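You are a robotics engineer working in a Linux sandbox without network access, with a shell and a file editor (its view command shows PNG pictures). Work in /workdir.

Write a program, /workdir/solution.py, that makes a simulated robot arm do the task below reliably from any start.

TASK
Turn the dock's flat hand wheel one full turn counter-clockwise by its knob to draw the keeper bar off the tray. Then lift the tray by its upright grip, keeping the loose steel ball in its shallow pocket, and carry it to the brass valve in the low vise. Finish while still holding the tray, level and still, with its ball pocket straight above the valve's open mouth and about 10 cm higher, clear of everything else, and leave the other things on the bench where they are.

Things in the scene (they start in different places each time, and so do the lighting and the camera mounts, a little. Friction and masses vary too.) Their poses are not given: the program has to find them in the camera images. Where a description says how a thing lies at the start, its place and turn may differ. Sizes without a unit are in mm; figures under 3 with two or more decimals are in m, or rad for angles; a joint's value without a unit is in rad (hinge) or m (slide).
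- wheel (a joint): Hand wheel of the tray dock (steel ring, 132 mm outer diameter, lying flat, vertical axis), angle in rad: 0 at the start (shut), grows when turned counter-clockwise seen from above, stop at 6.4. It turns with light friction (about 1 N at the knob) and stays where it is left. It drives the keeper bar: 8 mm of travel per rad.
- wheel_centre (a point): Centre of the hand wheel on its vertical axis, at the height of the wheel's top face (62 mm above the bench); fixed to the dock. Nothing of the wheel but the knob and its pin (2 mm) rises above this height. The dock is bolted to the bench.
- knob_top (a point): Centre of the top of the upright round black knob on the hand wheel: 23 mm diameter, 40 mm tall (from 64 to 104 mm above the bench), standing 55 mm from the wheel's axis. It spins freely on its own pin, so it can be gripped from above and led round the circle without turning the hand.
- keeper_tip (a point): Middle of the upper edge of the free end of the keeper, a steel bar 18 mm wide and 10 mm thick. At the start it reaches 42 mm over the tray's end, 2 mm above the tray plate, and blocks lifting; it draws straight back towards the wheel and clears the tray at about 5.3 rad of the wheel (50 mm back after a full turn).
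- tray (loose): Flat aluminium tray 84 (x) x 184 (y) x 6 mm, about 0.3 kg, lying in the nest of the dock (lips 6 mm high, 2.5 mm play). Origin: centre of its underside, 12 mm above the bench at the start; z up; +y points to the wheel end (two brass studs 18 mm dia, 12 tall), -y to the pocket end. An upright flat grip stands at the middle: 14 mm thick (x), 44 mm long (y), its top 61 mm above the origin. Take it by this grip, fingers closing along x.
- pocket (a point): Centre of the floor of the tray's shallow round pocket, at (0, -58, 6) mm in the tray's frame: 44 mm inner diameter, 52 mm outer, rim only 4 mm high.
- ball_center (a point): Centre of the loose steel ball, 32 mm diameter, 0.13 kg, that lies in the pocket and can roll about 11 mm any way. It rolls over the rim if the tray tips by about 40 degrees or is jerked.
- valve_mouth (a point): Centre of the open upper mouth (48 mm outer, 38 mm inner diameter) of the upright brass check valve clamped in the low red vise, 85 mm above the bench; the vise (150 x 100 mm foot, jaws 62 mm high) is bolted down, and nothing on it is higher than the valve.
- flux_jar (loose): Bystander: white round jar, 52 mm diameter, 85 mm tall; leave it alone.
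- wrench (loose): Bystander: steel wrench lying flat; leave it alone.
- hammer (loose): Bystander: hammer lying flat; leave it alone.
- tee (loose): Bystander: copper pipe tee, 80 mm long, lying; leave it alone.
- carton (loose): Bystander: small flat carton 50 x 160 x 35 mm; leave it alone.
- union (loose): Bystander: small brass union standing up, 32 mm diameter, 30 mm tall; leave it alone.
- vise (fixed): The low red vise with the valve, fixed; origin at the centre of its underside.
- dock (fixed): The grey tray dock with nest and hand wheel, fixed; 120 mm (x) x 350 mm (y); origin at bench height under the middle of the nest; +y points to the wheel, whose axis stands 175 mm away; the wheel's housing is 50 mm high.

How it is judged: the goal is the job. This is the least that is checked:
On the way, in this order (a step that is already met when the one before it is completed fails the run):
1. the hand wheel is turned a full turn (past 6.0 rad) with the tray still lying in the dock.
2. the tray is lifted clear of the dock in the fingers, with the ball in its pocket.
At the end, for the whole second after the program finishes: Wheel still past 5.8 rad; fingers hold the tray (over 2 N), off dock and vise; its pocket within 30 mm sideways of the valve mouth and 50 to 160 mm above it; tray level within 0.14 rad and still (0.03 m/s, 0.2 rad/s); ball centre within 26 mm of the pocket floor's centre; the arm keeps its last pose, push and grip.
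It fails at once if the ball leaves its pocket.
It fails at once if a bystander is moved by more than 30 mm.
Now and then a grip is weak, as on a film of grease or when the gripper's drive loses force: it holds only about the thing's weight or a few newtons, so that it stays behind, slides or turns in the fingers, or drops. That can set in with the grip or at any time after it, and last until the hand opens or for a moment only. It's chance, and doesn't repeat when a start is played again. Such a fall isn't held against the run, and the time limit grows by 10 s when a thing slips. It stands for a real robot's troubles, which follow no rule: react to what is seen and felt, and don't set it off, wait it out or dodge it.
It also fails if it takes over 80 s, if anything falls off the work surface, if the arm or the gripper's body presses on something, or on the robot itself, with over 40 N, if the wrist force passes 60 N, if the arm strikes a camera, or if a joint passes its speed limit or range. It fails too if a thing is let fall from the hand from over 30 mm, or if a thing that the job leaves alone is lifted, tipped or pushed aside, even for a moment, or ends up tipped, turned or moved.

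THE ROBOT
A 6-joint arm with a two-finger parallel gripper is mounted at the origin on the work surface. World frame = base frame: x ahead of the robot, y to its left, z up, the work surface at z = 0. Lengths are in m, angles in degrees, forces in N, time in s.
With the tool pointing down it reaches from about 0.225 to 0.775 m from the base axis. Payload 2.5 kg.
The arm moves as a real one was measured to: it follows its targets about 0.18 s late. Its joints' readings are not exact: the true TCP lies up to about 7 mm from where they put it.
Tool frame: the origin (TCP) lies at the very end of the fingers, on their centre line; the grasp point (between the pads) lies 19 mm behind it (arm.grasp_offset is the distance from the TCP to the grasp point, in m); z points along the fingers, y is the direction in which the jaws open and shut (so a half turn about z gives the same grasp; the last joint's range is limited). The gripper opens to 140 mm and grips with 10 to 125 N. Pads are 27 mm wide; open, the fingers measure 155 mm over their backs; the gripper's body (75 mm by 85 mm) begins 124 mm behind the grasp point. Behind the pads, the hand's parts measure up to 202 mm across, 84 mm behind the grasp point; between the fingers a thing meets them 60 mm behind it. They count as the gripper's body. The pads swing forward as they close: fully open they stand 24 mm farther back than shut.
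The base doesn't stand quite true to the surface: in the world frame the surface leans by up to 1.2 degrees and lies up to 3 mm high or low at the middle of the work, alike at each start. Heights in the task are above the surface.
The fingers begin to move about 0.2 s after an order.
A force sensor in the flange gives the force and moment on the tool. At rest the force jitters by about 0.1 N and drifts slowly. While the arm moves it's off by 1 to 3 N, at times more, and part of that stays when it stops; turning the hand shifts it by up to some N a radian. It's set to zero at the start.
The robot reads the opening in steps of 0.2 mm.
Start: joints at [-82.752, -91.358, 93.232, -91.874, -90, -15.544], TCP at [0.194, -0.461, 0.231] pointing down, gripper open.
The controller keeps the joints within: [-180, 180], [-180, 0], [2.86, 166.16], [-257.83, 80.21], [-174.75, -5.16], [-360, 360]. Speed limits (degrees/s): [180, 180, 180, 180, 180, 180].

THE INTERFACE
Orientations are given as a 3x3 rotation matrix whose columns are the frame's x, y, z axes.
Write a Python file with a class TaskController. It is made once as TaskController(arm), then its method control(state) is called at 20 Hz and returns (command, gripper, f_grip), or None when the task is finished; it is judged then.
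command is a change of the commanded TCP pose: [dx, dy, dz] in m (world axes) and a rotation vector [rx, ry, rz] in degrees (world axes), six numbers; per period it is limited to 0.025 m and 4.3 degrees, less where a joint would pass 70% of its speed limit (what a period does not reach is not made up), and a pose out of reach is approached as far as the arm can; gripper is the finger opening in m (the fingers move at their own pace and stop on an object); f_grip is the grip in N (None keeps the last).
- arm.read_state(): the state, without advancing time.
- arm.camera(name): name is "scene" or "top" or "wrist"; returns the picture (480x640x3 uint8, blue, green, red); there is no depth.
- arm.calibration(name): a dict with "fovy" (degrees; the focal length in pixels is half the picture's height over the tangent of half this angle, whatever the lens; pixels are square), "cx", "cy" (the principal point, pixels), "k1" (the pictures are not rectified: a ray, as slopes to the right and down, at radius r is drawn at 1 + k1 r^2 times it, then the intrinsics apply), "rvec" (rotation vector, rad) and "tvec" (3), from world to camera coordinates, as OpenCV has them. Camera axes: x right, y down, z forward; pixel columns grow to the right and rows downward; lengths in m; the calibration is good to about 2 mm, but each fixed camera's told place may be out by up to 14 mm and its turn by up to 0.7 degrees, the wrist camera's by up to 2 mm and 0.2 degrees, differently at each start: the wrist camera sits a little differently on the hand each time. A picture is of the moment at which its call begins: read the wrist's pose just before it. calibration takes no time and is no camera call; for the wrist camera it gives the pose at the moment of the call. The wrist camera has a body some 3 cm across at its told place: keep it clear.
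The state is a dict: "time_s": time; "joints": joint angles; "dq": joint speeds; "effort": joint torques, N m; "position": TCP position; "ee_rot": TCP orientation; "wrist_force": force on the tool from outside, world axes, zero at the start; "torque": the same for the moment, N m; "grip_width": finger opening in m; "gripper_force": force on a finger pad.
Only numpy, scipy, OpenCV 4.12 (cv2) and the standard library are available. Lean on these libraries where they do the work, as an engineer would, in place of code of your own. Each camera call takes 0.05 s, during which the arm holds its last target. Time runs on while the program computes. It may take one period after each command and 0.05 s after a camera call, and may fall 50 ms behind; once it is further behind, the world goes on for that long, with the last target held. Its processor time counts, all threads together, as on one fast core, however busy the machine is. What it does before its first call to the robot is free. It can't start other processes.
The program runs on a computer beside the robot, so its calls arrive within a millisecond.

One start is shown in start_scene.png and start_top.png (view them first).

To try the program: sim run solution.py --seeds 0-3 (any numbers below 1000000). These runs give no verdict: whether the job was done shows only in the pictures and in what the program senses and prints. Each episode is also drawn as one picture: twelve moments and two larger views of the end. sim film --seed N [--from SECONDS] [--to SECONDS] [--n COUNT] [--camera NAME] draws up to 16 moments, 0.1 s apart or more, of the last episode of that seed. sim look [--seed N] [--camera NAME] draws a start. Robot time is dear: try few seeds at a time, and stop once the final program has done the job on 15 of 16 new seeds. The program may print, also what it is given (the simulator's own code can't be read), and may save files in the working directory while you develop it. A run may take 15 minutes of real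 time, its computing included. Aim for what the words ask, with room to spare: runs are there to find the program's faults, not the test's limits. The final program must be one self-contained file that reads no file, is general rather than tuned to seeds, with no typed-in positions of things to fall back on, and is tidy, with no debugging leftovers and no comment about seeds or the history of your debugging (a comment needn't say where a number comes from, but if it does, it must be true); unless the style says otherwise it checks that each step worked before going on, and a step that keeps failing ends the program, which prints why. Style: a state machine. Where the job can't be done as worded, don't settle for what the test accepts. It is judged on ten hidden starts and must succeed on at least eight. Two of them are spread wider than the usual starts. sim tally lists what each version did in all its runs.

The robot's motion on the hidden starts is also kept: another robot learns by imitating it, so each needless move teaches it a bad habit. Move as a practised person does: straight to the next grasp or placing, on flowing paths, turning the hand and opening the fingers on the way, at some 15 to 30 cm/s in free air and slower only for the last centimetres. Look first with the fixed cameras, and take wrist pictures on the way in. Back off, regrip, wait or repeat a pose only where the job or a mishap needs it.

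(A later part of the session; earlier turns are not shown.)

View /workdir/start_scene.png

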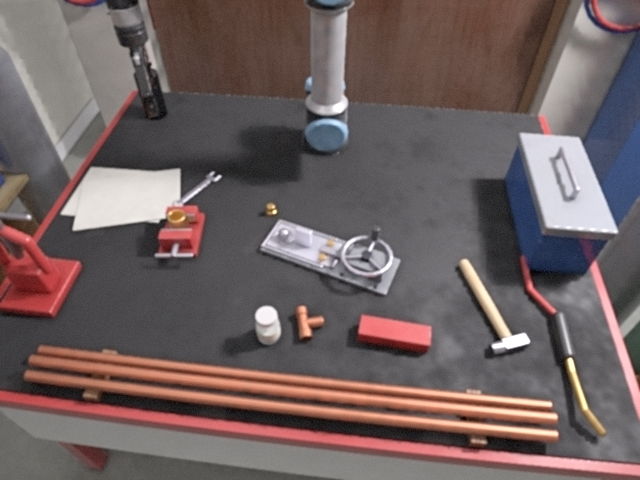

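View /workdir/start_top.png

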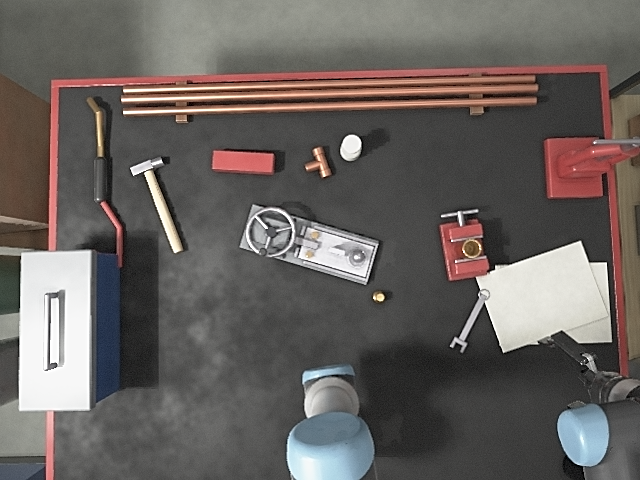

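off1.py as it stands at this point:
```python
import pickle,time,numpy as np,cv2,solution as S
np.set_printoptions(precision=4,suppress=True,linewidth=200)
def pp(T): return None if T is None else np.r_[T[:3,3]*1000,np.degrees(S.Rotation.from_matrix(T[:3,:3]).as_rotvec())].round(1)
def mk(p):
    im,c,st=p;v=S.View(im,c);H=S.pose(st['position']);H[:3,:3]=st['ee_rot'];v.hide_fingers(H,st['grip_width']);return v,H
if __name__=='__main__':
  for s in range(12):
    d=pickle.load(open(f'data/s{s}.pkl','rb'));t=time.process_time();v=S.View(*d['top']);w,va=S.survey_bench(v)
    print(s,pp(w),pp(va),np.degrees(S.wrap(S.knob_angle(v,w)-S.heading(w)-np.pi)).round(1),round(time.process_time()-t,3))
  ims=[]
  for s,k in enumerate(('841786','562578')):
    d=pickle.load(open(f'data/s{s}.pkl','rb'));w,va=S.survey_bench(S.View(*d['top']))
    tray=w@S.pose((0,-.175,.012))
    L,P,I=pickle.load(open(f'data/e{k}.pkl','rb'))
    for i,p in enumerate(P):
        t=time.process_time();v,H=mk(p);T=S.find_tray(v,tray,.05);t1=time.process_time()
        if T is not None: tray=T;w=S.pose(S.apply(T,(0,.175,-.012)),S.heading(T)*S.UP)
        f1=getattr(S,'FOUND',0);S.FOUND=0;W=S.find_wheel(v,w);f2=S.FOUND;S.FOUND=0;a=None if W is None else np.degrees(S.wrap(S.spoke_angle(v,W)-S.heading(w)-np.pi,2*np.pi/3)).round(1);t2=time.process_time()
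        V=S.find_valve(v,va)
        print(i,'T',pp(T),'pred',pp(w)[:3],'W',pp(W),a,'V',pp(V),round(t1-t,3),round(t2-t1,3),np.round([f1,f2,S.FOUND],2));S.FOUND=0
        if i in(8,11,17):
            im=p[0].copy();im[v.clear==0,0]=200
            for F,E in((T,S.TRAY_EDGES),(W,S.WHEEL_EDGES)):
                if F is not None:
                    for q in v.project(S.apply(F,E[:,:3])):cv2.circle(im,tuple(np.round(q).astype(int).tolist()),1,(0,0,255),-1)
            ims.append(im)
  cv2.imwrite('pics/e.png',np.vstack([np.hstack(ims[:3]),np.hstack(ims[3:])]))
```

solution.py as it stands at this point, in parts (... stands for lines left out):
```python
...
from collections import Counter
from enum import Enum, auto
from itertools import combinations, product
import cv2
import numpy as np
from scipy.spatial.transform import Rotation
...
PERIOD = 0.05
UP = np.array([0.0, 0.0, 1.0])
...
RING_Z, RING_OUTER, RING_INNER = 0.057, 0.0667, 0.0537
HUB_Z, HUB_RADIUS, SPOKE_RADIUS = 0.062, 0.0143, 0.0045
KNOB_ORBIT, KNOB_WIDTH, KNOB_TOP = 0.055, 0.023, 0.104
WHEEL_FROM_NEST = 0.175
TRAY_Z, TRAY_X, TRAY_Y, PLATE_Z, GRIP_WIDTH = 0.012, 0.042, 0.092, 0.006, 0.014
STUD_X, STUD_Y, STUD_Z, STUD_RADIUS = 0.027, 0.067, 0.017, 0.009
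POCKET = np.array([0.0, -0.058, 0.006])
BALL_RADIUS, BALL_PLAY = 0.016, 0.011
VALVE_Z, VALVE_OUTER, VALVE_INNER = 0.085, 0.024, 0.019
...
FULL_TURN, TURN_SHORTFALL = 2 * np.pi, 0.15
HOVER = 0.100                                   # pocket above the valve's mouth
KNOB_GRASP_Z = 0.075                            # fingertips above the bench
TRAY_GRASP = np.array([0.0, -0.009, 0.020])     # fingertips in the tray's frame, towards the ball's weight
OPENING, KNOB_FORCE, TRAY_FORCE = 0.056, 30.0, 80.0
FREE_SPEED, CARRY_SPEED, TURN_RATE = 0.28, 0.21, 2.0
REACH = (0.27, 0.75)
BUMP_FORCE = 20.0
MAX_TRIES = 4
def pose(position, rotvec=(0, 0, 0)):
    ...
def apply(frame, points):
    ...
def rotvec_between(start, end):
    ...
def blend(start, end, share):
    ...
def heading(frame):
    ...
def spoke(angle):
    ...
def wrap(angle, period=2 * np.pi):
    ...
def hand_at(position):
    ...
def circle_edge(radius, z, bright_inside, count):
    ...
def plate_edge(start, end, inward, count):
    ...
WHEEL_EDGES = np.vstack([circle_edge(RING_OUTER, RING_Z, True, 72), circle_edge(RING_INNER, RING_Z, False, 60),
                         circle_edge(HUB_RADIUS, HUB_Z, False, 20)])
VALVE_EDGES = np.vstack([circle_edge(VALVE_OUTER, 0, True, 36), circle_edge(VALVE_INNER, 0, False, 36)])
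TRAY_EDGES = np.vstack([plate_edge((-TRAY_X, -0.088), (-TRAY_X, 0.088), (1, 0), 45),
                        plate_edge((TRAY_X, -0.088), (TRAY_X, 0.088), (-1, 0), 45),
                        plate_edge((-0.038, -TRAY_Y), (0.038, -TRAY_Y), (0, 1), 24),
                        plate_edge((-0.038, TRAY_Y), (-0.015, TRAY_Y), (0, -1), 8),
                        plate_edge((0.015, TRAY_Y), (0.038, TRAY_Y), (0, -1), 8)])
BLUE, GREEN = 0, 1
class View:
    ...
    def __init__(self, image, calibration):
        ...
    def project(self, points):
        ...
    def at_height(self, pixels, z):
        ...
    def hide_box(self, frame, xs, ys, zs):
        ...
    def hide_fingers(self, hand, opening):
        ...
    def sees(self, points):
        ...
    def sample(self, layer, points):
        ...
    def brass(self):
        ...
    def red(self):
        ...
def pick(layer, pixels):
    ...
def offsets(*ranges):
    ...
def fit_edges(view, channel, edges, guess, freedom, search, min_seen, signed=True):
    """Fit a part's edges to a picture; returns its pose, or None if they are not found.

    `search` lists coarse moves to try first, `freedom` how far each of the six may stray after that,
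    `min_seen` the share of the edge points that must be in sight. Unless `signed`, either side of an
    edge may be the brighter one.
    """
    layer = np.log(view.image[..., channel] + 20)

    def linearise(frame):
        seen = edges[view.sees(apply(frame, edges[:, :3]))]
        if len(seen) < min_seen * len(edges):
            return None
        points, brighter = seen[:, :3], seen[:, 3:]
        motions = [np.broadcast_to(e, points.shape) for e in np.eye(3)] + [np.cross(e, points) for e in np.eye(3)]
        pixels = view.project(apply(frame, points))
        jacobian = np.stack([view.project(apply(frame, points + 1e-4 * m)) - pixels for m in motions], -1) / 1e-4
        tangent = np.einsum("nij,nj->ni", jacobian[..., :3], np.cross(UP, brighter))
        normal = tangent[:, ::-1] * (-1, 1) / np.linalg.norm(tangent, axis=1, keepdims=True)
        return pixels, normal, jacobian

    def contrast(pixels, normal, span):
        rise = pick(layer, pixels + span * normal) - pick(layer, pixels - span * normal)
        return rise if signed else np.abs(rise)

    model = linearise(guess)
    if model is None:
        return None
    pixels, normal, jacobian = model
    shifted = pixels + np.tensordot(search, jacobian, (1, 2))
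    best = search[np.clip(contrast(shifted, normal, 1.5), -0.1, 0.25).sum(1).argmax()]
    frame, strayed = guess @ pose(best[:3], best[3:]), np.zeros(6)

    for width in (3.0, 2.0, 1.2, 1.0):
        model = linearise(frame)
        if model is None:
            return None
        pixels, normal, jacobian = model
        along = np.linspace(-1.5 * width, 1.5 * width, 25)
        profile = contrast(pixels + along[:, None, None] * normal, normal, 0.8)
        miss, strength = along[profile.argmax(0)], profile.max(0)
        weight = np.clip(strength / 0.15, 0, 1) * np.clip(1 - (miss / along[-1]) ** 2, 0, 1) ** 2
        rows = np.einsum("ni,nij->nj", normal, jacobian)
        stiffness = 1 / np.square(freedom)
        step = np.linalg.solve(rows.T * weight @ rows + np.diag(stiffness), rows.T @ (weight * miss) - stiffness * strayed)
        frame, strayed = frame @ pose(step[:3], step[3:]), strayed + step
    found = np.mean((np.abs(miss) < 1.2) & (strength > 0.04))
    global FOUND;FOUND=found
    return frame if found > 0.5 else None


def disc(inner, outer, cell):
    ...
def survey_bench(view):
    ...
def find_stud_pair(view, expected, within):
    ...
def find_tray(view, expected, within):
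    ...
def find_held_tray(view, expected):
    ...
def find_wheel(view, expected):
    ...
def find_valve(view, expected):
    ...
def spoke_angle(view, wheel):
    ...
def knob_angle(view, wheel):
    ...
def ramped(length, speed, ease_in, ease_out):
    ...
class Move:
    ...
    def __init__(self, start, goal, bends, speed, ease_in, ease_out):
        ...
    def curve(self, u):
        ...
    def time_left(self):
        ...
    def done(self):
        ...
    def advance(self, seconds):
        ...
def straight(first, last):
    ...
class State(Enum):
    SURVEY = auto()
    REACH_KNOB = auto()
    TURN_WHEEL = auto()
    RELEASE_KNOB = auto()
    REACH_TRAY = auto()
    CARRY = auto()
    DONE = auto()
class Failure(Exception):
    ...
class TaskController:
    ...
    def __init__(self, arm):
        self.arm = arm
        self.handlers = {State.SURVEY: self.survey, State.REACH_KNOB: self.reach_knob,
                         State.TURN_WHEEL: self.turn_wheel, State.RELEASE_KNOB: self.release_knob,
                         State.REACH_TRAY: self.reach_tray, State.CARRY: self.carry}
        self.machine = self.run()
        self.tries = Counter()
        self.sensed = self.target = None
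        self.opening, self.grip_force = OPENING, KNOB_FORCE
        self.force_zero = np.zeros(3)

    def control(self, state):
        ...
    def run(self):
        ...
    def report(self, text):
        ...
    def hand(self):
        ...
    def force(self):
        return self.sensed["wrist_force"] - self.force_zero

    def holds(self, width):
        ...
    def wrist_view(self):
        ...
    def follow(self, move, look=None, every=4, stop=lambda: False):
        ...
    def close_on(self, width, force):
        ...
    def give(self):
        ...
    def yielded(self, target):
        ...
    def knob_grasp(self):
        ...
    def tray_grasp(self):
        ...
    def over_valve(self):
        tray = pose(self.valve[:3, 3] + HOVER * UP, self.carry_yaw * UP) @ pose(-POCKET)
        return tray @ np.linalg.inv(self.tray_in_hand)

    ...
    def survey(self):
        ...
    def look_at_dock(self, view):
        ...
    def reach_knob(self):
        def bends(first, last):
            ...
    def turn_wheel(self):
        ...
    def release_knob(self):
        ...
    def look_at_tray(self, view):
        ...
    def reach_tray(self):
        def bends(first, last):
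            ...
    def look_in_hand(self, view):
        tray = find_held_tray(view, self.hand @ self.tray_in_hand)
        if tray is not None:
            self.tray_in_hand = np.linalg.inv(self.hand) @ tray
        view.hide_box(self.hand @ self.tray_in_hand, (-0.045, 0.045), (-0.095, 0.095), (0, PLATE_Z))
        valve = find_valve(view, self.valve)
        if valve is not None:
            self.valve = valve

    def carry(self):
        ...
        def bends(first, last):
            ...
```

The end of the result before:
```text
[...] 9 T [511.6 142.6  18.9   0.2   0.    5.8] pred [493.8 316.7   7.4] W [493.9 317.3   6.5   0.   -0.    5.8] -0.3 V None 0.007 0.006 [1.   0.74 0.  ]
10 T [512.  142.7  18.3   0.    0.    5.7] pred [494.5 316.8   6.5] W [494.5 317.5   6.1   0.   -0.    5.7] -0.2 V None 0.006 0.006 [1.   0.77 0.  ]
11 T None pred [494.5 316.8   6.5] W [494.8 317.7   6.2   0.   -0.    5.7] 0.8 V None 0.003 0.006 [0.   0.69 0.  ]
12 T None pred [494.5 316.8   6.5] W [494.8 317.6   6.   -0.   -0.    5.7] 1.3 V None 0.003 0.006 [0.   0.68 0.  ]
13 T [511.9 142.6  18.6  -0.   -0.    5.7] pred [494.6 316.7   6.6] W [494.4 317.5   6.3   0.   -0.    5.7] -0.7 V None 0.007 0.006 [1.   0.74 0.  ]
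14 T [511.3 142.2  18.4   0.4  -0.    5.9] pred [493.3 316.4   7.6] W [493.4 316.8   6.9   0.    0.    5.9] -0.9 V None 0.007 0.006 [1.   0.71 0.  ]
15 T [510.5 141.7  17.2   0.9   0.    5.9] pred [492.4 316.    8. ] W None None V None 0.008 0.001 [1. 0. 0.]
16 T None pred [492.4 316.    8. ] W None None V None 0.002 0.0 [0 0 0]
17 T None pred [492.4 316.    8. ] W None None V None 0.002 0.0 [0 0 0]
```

```bash
cd /workdir; sed -i 's/    global FOUND;FOUND=found//' solution.py; python3 - <<'E'
s=open('solution.py').read().replace("(strength > 0.04))\n\n","(strength > 0.04))\n");open('solution.py','w').write(s)
E
cat > logwrap.py <<'E'

import pickle
_Base=TaskController
class _Arm:
    def __init__(s,a,o): s.a=a;s.o=o
    def read_state(s): return s.a.read_state()
    def calibration(s,n): s.c=s.a.calibration(n);return s.c
    def camera(s,n):
        c=s.a.calibration(n);st=s.a.read_state();im=s.a.camera(n);s.o.pics.append((im,c,st,n,s.o.snap()));return im
class TaskController(_Base):
    def __init__(s,arm):
        s.pics=[];s.log=[];s.name='';s.raw=arm;super().__init__(_Arm(arm,s));s.key=None
    def snap(s): return {k:(v.copy() if hasattr(v,'copy') else v) for k,v in s.__dict__.items() if isinstance(v,(np.ndarray,float,bool,str))}
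    def report(s,t):
        if t.isupper(): s.name=t
        super().report(t)
    def dump(s): pickle.dump((s.log,s.pics),open('data/r%s.pkl'%s.key,'wb'))
    def __del__(s):
        if not getattr(s,'saved',0): s.dump()
    def control(s,st):
        if s.key is None: s.key='%06d'%(int(abs(s.raw.calibration('top')['tvec'][0])*1e8)%1000000);print('KEY',s.key)
        r=super().control(st);r=s.tamper(r,st);s.log.append((st,s.snap()))
        if r is None: s.dump();s.saved=1
        return r
    def tamper(s,r,st): return r
E
cat > go.sh <<'E'
cat solution.py logwrap.py $2 > dev.py; sim run dev.py --seeds $1 > last.txt; cat last.txt
python3 - <<'P'
import re,os
for s,k in re.findall(r'seed (\d+):.*?KEY (\d+)',open('last.txt').read(),re.S):
    if os.path.exists(f'data/r{k}.pkl'): os.rename(f'data/r{k}.pkl',f'data/run{s}.pkl')
P
E
cat > dump.py <<'E'
from off1 import *
import sys
L,P=pickle.load(open(f'data/run{sys.argv[1]}.pkl','rb'));a,b=float(sys.argv[2]),float(sys.argv[3]);n=int(sys.argv[4]) if len(sys.argv)>4 else 1
for st,d in [l for l in L if a<=l[0]['time_s']<=b][::n]:
    print('%.2f'%st['time_s'],d['name'][:12],(st['position']*1000).round(1),'F',(st['wrist_force']-d['force_zero']).round(1),'M',st['torque'].round(2),'w %.1f g %.1f'%(st['grip_width']*1000,st['gripper_force']),'%.2f'%d.get('turned',0),pp(np.linalg.inv(d['tray_in_hand'])@np.linalg.inv(S.hand_at((0,0,0)))) if 'tray_in_hand' in d else '',pp(d['valve'])[:3] if 'tray_in_hand' in d else '')
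E
bash go.sh 0-1; python3 dump.py 0 3.5 20 2
```

```text
seed 0: ran (16.59 s, 0.09 s of it while the program computed)
  peaks (forces smoothed over 0.04 s; joint_speed as a share of its limit): {'wrist_N': 11.79, 'joint_speed': 0.43}
  printed:
    KEY 841786
     0.00 s  SURVEY
     0.00 s  REACH_KNOB
     4.34 s  TURN_WHEEL
     8.69 s  RELEASE_KNOB
     8.94 s  wheel True 6.266
     8.94 s  REACH_TRAY
    10.84 s  CARRY
seed 1: ran (4.79 s, 0.09 s of it while the program computed)
  peaks (forces smoothed over 0.04 s; joint_speed as a share of its limit): {'wrist_N': 1.4, 'joint_speed': 0.38}
  printed:
    KEY 562578
     0.00 s  SURVEY
     0.00 s  REACH_KNOB
     3.49 s  giving up in REACH_KNOB: no wheel
seed 0 drawn, picture: /workdir/pics/film_18_0.png
seed 1 drawn, picture: /workdir/pics/film_18_1.png
2 run
3.54 REACH_KNOB [495.4 263.4 151.8] F [ 4.8 -2.8 -1.3] M [-0.01 -0.16 -0.  ] w 55.9 g 0.0 0.00  
3.69 REACH_KNOB [501.  278.8 130.9] F [ 4.  -3.2  0.4] M [-0.05 -0.18  0.  ] w 55.9 g 0.0 0.00  
3.79 REACH_KNOB [503.5 285.4 117.9] F [ 4.3 -3.1  0.3] M [-0.03 -0.18 -0.01] w 55.9 g 0.0 0.00  
3.94 REACH_KNOB [505.5 291.  101.4] F [ 3.7 -1.9 -0.9] M [-0.05 -0.16  0.  ] w 55.9 g 0.0 0.00  
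4.04 REACH_KNOB [506.2 292.7  93.5] F [ 4.3 -2.3  0.3] M [-0.06 -0.18  0.01] w 55.9 g 0.0 0.00  
4.19 REACH_KNOB [506.6 293.9  85.9] F [ 4.2 -2.9 -0.1] M [-0.04 -0.17  0.  ] w 55.9 g 0.0 0.00  
4.29 REACH_KNOB [506.8 294.3  83.3] F [ 4.1 -2.5 -0.3] M [-0.07 -0.18 -0.01] w 55.9 g 0.0 0.00  
4.39 TURN_WHEEL [507.  294.6  82.1] F [ 3.9 -2.7 -0.4] M [-0.06 -0.18  0.01] w 55.9 g 0.0 0.00  
4.49 TURN_WHEEL [507.  294.8  81.6] F [ 4.  -2.5 -0.4] M [-0.08 -0.16  0.02] w 55.9 g 0.0 0.00  
4.59 TURN_WHEEL [507.1 294.9  81.4] F [ 0.3  0.1 -0.2] M [-0.07 -0.16 -0.  ] w 46.1 g 0.0 0.00  
4.69 TURN_WHEEL [506.9 295.   81.3] F [-16.5   3.1  17.3] M [ 0.92  4.58 -0.02] w 21.6 g 25.2 0.00  
4.79 TURN_WHEEL [506.6 295.2  81.6] F [-5.   0.1  5. ] M [-0.04  1.47 -0.03] w 21.5 g 30.2 0.01  
4.89 TURN_WHEEL [506.5 295.1  81.7] F [-2.2  1.1  1.1] M [ 0.24  0.61 -0.01] w 21.5 g 29.9 0.04  
4.99 TURN_WHEEL [506.4 294.6  81.6] F [-0.1  1.2 -0.9] M [ 0.31 -0.04 -0.01] w 21.5 g 29.8 0.11  
5.09 TURN_WHEEL [505.8 292.9  81.7] F [ 0.5  1.7 -2.9] M [ 0.26 -0.42 -0.02] w 21.5 g 29.7 0.24  
5.19 TURN_WHEEL [504.7 289.   81.5] F [ 1.3  0.6 -4.8] M [ 0.23 -0.78 -0.  ] w 21.5 g 29.6 0.41  
5.29 TURN_WHEEL [503.6 282.7  81.5] F [ 3.3  1.6 -7.5] M [ 0.3  -1.24  0.02] w 21.5 g 29.4 0.61  
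5.39 TURN_WHEEL [503.4 274.1  81.3] F [ 3.2  2.9 -9.5] M [ 0.45 -1.48 -0.01] w 21.5 g 29.4 0.81  
5.49 TURN_WHEEL [504.8 264.2  81.1] F [ 2.6  2.  -8.3] M [ 0.56 -1.2  -0.01] w 21.5 g 29.4 1.01  
5.59 TURN_WHEEL [508.3 254.3  80.9] F [-0.3  2.9 -6.4] M [ 0.53 -0.68  0.  ] w 21.5 g 29.6 1.21  
5.69 TURN_WHEEL [513.7 245.   80.7] F [-0.6  1.6 -4.5] M [ 0.28 -0.14 -0.01] w 21.5 g 29.7 1.41  
5.79 TURN_WHEEL [520.9 236.8  80.6] F [-1.4 -0.4 -3.7] M [-0.04  0.22  0.02] w 21.5 g 29.8 1.61  
5.89 TURN_WHEEL [529.6 230.1  80.4] F [-1.9 -1.1 -4.1] M [-0.21  0.24  0.01] w 21.5 g 29.8 1.81  
5.99 TURN_WHEEL [539.4 225.3  80.4] F [-1.   0.6 -4.1] M [-0.3   0.21  0.  ] w 21.5 g 29.8 2.01  
6.09 TURN_WHEEL [550.1 222.5  80.4] F [-1.1 -0.2 -4.1] M [-0.34  0.15  0.01] w 21.5 g 29.8 2.21  
6.19 TURN_WHEEL [561.2 221.9  80.5] F [-1.6 -1.4 -2.6] M [-0.26  0.1   0.01] w 21.5 g 29.9 2.41  
6.29 TURN_WHEEL [572.1 223.7  80.5] F [-2.3 -0.7 -0.7] M [-0.04  0.16 -0.  ] w 21.5 g 30.0 2.61  
6.39 TURN_WHEEL [582.4 227.5  80.7] F [-2.   0.2  0.4] M [ 0.18  0.37 -0.01] w 21.5 g 30.2 2.81  
6.49 TURN_WHEEL [591.9 233.3  80.8] F [-3.6  1.2  2. ] M [ 0.36  0.68 -0.  ] w 21.5 g 30.4 3.01  
6.59 TURN_WHEEL [599.9 240.8  80.9] F [-4.2  1.1  4.8] M [ 0.43  1.12 -0.01] w 21.5 g 30.7 3.21  
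6.69 TURN_WHEEL [606.3 249.8  81.1] F [-3.5  1.3  8. ] M [ 0.36  1.53 -0.  ] w 21.5 g 30.9 3.41  
6.79 TURN_WHEEL [610.7 259.8  81.3] F [-6.  -0.1  9.1] M [ 0.07  1.86 -0.01] w 21.5 g 31.0 3.61  
6.89 TURN_WHEEL [613.  270.5  81.6] F [-5.5 -1.4 11.3] M [-0.34  1.81 -0.  ] w 21.5 g 31.1 3.81  
6.99 TURN_WHEEL [613.2 281.3  81.9] F [-4.2 -2.2 10. ] M [-0.69  1.52 -0.  ] w 21.5 g 31.1 4.01  
7.09 TURN_WHEEL [611.3 291.9  82.2] F [-3.  -1.8  8.6] M [-0.82  0.8   0.01] w 21.5 g 30.9 4.21  
7.19 TURN_WHEEL [607.3 302.1  82.4] F [ 0.2 -1.4  6.6] M [-0.69 -0.02  0.02] w 21.5 g 30.8 4.41  
7.29 TURN_WHEEL [601.3 311.4  82.6] F [ 1.3 -0.9  3.7] M [-0.3  -0.66 -0.02] w 21.5 g 30.7 4.61  
7.39 TURN_WHEEL [593.6 319.3  82.6] F [2.4 0.7 4.3] M [ 0.   -0.86 -0.01] w 21.5 g 30.6 4.81  
7.49 TURN_WHEEL [584.4 325.5  82.7] F [2.5 1.8 3.6] M [ 0.25 -0.88  0.01] w 21.5 g 30.5 5.01  
7.59 TURN_WHEEL [574.2 329.8  82.7] F [2.5 1.8 1.6] M [ 0.4  -0.82  0.01] w 21.5 g 30.5 5.21  
7.69 TURN_WHEEL [563.4 331.9  82.8] F [1.8 2.5 1.7] M [ 0.49 -0.7   0.01] w 21.5 g 30.4 5.41  
7.79 TURN_WHEEL [552.3 331.8  82.7] F [1.8 2.8 0.5] M [ 0.51 -0.59  0.  ] w 21.5 g 30.3 5.61  
7.89 TURN_WHEEL [541.5 329.6  82.6] F [ 1.9  2.8 -0.5] M [ 0.47 -0.52  0.  ] w 21.5 g 30.2 5.80  
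7.99 TURN_WHEEL [531.4 325.1  82.5] F [ 0.2  0.9 -2.7] M [ 0.27 -0.54  0.01] w 21.5 g 30.0 5.98  
8.09 TURN_WHEEL [522.6 318.9  82.3] F [ 1.1  1.9 -3.8] M [ 0.17 -0.59  0.  ] w 21.5 g 29.8 6.12  
8.19 TURN_WHEEL [515.9 312.1  82.1] F [ 1.5  1.3 -5.4] M [ 0.05 -0.72  0.02] w 21.5 g 29.7 6.21  
8.29 TURN_WHEEL [511.4 305.8  82. ] F [ 2.5  0.4 -7. ] M [-0.07 -0.91  0.01] w 21.5 g 29.6 6.26  
8.39 TURN_WHEEL [508.7 300.8  81.9] F [ 2.2  0.2 -6.5] M [-0.09 -1.05  0.02] w 21.5 g 29.6 6.28  
8.49 TURN_WHEEL [507.3 297.7  81.8] F [ 2.9  0.5 -6.1] M [-0.1  -1.09  0.02] w 21.5 g 29.6 6.28  
8.59 TURN_WHEEL [506.7 296.1  81.8] F [ 2.6  0.7 -4.8] M [-0.04 -1.04  0.  ] w 21.5 g 29.7 6.28  
8.69 RELEASE_KNOB [506.6 295.5  81.7] F [ 1.9  0.8 -3.1] M [ 0.01 -0.87  0.02] w 21.5 g 29.8 6.28  
8.79 RELEASE_KNOB [506.5 295.4  81.7] F [ 1.9  1.  -2.3] M [ 0.07 -0.71  0.  ] w 21.5 g 29.9 6.28  
8.89 RELEASE_KNOB [506.5 295.3  81.7] F [ 1.5  1.1 -1.8] M [ 0.07 -0.68  0.02] w 21.5 g 29.9 6.28  
9.04 REACH_TRAY [506.4 295.3  81.7] F [ 0.3  0.5 -0. ] M [-0.06 -0.17  0.02] w 54.8 g 0.0 6.28  
9.14 REACH_TRAY [506.3 295.3  81.8] F [ 0.4  0.6 -0.2] M [-0.07 -0.16  0.  ] w 55.9 g 0.0 6.28  
9.29 REACH_TRAY [506.2 295.   85.6] F [ 0.9  0.3 -2.1] M [-0.06 -0.17  0.  ] w 55.9 g 0.0 6.28  
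9.39 REACH_TRAY [506.2 292.9  94.6] F [-0.8  1.2 -1.2] M [ 0.08 -0.15  0.02] w 55.9 g 0.0 6.28  
9.54 REACH_TRAY [506.2 279.7 117.4] F [ 0.4  2.  -2.3] M [ 0.17 -0.17 -0.  ] w 55.9 g 0.0 6.28  
9.64 REACH_TRAY [505.8 261.2 132.2] F [ 2.3 -0.2  0.9] M [ 0.08 -0.19 -0.  ] w 55.9 g 0.0 6.28  
9.79 REACH_TRAY [504.9 224.5 145.9] F [-0.5  2.4  0.7] M [ 0.07 -0.17  0.02] w 55.9 g 0.0 6.28  
9.89 REACH_TRAY [504.  197.8 147. ] F [-1.3  0.8  0.6] M [-0.03 -0.14  0.  ] w 55.9 g 0.0 6.28  
10.04 REACH_TRAY [502.5 159.4 136.7] F [0.3 1.8 0.9] M [-0.05 -0.18  0.02] w 55.9 g 0.0 6.28  
10.14 REACH_TRAY [501.6 138.6 123. ] F [ 0.3  0.8 -0.6] M [-0.15 -0.15  0.01] w 55.9 g 0.0 6.28  
10.29 REACH_TRAY [500.2 117.1  97.1] F [ 0.2 -0.4  1.1] M [-0.14 -0.17  0.01] w 55.9 g 0.0 6.28  
10.39 REACH_TRAY [499.5 109.2  80.2] F [ 0.2  0.4 -0.9] M [-0.14 -0.16 -0.  ] w 55.9 g 0.0 6.28  
10.54 REACH_TRAY [498.7 103.6  59.3] F [ 1.2 -0.4  0.6] M [-0.11 -0.17 -0.01] w 55.9 g 0.0 6.28  
10.64 REACH_TRAY [498.3 102.2  49.6] F [ 0.7 -1.4 -0.2] M [-0.12 -0.16  0.02] w 55.9 g 0.0 6.28  
10.74 REACH_TRAY [498.  101.6  42.8] F [ 0.5 -0.3  0.1] M [-0.1  -0.19  0.02] w 55.9 g 0.0 6.28  
10.84 CARRY [497.9 101.3  39.1] F [ 0.2  0.  -0.1] M [-0.08 -0.16 -0.01] w 55.9 g 0.0 6.28  
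10.94 CARRY [497.8 101.3  37.4] F [ 0.4  0.1 -0.1] M [-0.12 -0.17  0.02] w 55.9 g 0.0 6.28  
11.04 CARRY [497.8 101.2  36.8] F [0. 0. 0.] M [-0.1  -0.17  0.01] w 55.9 g 0.0 6.28  
11.14 CARRY [497.8 101.2  36.6] F [-0.5 -0.3  0. ] M [-0.09 -0.15 -0.01] w 33.6 g 0.0 6.28  
11.24 CARRY [498.  101.2  36.8] F [ 1.5 -0.1  0.3] M [-0.18 -0.7  -0.03] w 12.0 g 79.2 6.28  
11.34 CARRY [498.  101.2  36.8] F [-0.9  0.1  3.7] M [-0.06  0.06 -0.01] w 12.0 g 79.8 6.28 [ 0.3 -8.9 20.4 -0.  -0.   0. ] [ 487.  -345.2   91.3]
11.44 CARRY [498.  101.2  36.8] F [-0.2 -0.2  2.2] M [-0.09 -0.16  0.01] w 12.0 g 79.7 6.28 [ 0.  -9.1 20.4 -0.8 -0.  -0.2] [ 487.  -345.2   91.3]
11.59 CARRY [497.5 101.2  37.1] F [-0.3  0.3 -4.4] M [-0.09 -0.14 -0.01] w 12.0 g 78.9 6.28 [ 0.  -9.1 20.4 -0.8 -0.  -0.2] [ 487.  -345.2   91.3]
11.69 CARRY [497.4 101.3  39.1] F [-0.2 -0.5 -4.5] M [-0.11 -0.19  0.  ] w 12.0 g 78.9 6.28 [ 0.1 -9.1 20.5 -0.2 -0.  -0.2] [ 487.  -345.2   91.3]
11.84 CARRY [497.4 101.1  46.2] F [-0.4 -0.7 -5.8] M [-0.08 -0.15  0.01] w 12.0 g 78.9 6.28 [ 0.1 -9.1 20.5 -0.2 -0.  -0.2] [ 487.  -345.2   91.3]
11.94 CARRY [497.4 100.7  54.5] F [ 0.8  0.1 -5.9] M [-0.06 -0.19  0.02] w 12.0 g 78.9 6.28 [-0.1 -9.1 21.5 -0.5 -0.  -0.1] [ 487.  -345.2   91.3]
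12.09 CARRY [497.7  99.   72.8] F [ 0.6  0.7 -6.2] M [-0.01 -0.13  0.01] w 12.0 g 78.9 6.28 [-0.1 -9.1 21.5 -0.5 -0.  -0.1] [ 487.  -345.2   91.3]
12.19 CARRY [497.8  96.1  88.3] F [ 0.2  0.  -5.5] M [ 0.02 -0.21  0.02] w 12.0 g 78.9 6.28 [-0.9 -9.4 16.5 -0.8 -0.  -0.1] [ 487.  -345.2   91.3]
12.34 CARRY [498.2  87.2 114.8] F [-0.1  1.8 -5.1] M [ 0.12 -0.14  0.01] w 12.0 g 78.9 6.28 [-0.9 -9.4 16.5 -0.8 -0.  -0.1] [ 487.  -345.2   91.3]
12.44 CARRY [498.4  77.1 131.3] F [-1.1  2.1 -3.9] M [ 0.08 -0.19 -0.  ] w 12.0 g 78.9 6.28 [-0.3 -9.  20.4 -0.7 -0.  -0.1] [ 487.  -345.2   91.3]
12.59 CARRY [498.7  55.8 152.3] F [-0.7  2.3 -5. ] M [ 0.11 -0.14 -0.  ] w 12.0 g 78.9 6.28 [-0.3 -9.  20.4 -0.7 -0.  -0.1] [ 487.  -345.2   91.3]
12.69 CARRY [498.8  38.6 163.5] F [-0.6  0.7 -4.6] M [ 0.05 -0.2  -0.01] w 12.0 g 78.9 6.28 [-0.3 -9.3 21.2  0.1 -0.  -0.1] [ 487.  -345.2   91.3]
12.84 CARRY [499.2  10.1 176.6] F [-1.2  1.5 -4.3] M [ 0.12 -0.16  0.  ] w 12.0 g 78.9 6.28 [-0.3 -9.3 21.2  0.1 -0.  -0.1] [ 487.  -345.2   91.3]
12.94 CARRY [499.4  -9.7 183.1] F [-0.   0.4 -4.6] M [ 0.01 -0.19  0.  ] w 12.0 g 78.9 6.28 [-0.1 -9.3 21.2  0.3 -0.  -0.2] [ 487.  -345.2   91.3]
13.09 CARRY [499.7 -40.4 190.5] F [ 0.3  1.6 -5. ] M [ 0.09 -0.15  0.01] w 12.0 g 78.9 6.28 [-0.1 -9.3 21.2  0.3 -0.  -0.2] [ 487.  -345.2   91.3]
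13.19 CARRY [499.9 -61.  194.1] F [ 0.2  1.3 -4. ] M [-0.01 -0.2   0.01] w 12.0 g 78.9 6.28 [ 0.  -9.  20.2 -0.7 -0.  -0.3] [ 487.  -345.2   91.3]
13.34 CARRY [500.3 -92.4 198.1] F [ 0.4  1.1 -4.3] M [ 0.07 -0.15 -0.  ] w 12.0 g 78.9 6.28 [ 0.  -9.  20.2 -0.7 -0.  -0.3] [ 487.  -345.2   91.3]
13.44 CARRY [ 500.6 -113.1  200. ] F [-1.   2.  -3.8] M [ 0.02 -0.14  0.01] w 12.0 g 78.9 6.28 [ 0.  -9.1 20.8 -0.  -0.  -0.2] [ 487.  -345.2   91.3]
13.59 CARRY [ 501.  -144.5  201.8] F [ 0.3  1.3 -5.5] M [ 0.12 -0.18  0.01] w 12.0 g 78.9 6.28 [ 0.  -9.1 20.8 -0.  -0.  -0.2] [ 487.  -345.2   91.3]
13.69 CARRY [ 501.3 -165.3  202.9] F [ 0.3  1.6 -4.4] M [ 0.01 -0.2   0.05] w 12.0 g 78.9 6.28 [-0.  -9.1 20.8  0.  -0.  -0.2] [ 487.  -345.2   91.3]
13.84 CARRY [ 501.6 -196.1  204.1] F [-0.9  0.4 -4.1] M [ 0.05 -0.17  0.01] w 12.0 g 78.8 6.28 [-0.  -9.1 20.8  0.  -0.  -0.2] [ 487.  -345.2   91.3]
13.94 CARRY [ 501.8 -215.3  204.8] F [-1.5  0.6 -4.5] M [-0.05 -0.13 -0.  ] w 12.0 g 78.9 6.28 [ 0.1 -9.2 20.7 -0.1 -0.  -0.3] [ 491.  -348.5   89.7]
14.09 CARRY [ 502.1 -241.6  205.2] F [-1.3  1.1 -3.5] M [ 0.01 -0.13 -0.  ] w 12.0 g 78.9 6.28 [ 0.1 -9.2 20.7 -0.1 -0.  -0.3] [ 491.  -348.5   89.7]
14.19 CARRY [ 503.  -257.   205.1] F [-0.4  0.1 -4.6] M [-0.09 -0.15  0.  ] w 12.0 g 78.9 6.28 [-0.  -9.4 20.7 -0.3 -0.  -0.2] [ 491.  -348.5   89.7]
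14.34 CARRY [ 504.4 -276.   204.6] F [-0.1  0.3 -4.4] M [-0.06 -0.17  0.  ] w 12.0 g 78.9 6.28 [-0.  -9.4 20.7 -0.3 -0.  -0.2] [ 491.  -348.5   89.7]
14.44 CARRY [ 505.1 -285.4  204.4] F [ 0.1  0.4 -5.5] M [-0.11 -0.18  0.01] w 12.0 g 78.9 6.28 [ 0.  -9.2 20.7 -0.6 -0.  -0.3] [ 491.  -348.5   89.7]
14.59 CARRY [ 505.7 -295.   204.2] F [ 0.1  0.4 -5.1] M [-0.1  -0.15  0.02] w 12.0 g 78.9 6.28 [ 0.  -9.2 20.7 -0.6 -0.  -0.3] [ 491.  -348.5   89.7]
14.69 CARRY [ 505.9 -298.5  204.1] F [-0.1  0.4 -4.8] M [-0.04 -0.18  0.02] w 12.0 g 78.9 6.28 [ 0.  -9.2 20.7 -0.6 -0.  -0.3] [ 491.  -348.5   89.7]
14.79 CARRY [ 506.1 -300.5  204. ] F [-0.   0.2 -4.5] M [-0.04 -0.19  0.01] w 12.0 g 78.9 6.28 [ 0.  -9.2 20.7 -0.6 -0.  -0.3] [ 491.  -348.5   89.7]
14.89 CARRY [ 506.3 -301.4  204. ] F [-0.1  0.1 -4.2] M [-0.03 -0.18  0.01] w 12.0 g 78.9 6.28 [ 0.  -9.2 20.7 -0.6 -0.  -0.3] [ 491.  -348.5   89.7]
14.99 CARRY [ 506.3 -301.8  204. ] F [ 0.2  0.5 -4.5] M [-0.01 -0.18  0.01] w 12.0 g 78.9 6.28 [ 0.  -9.2 20.7 -0.6 -0.  -0.3] [ 491.  -348.5   89.7]
15.09 CARRY [ 506.4 -301.9  204. ] F [-0.2  0.5 -4.3] M [-0.   -0.17 -0.  ] w 12.0 g 78.9 6.28 [ 0.  -9.2 20.7 -0.6 -0.  -0.3] [ 491.  -348.5   89.7]
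15.19 CARRY [ 506.4 -302.   204. ] F [-0.1  0.7 -4.4] M [-0.01 -0.16  0.02] w 12.0 g 78.9 6.28 [ 0.  -9.2 20.7 -0.6 -0.  -0.3] [ 491.  -348.5   89.7]
```

View /workdir/pics/film_18_0.png

```bash
cd /workdir; cat > sheet.py <<'E'
from off1 import *
import sys
L,P=pickle.load(open(f'data/run{sys.argv[1]}.pkl','rb'));a,b=float(sys.argv[2]),float(sys.argv[3]);n=int(sys.argv[4]) if len(sys.argv)>4 else 1
ims=[]
for im,c,st,nm,d in [p for p in P if a<=p[2]['time_s']<=b][::n][:12]:
    im=im.copy();cv2.putText(im,'%.2f %s'%(st['time_s'],d['name']),(5,20),0,.7,(0,255,0),2);ims.append(im)
ims+=[ims[0]*0]*(-len(ims)%4)
cv2.imwrite('pics/e.png',cv2.resize(np.vstack([np.hstack(ims[i:i+4]) for i in range(0,len(ims),4)]),None,fx=.75,fy=.75,interpolation=cv2.INTER_AREA))
E
python3 sheet.py 0 11 16 1; cp pics/e.png pics/e0.png; python3 sheet.py 1 2.4 4; python3 - <<'E'
import cv2,numpy as np
cv2.imwrite('pics/e.png',np.vstack([cv2.imread('pics/e0.png'),cv2.imread('pics/e.png')]))
E
```

View /workdir/pics/e.png

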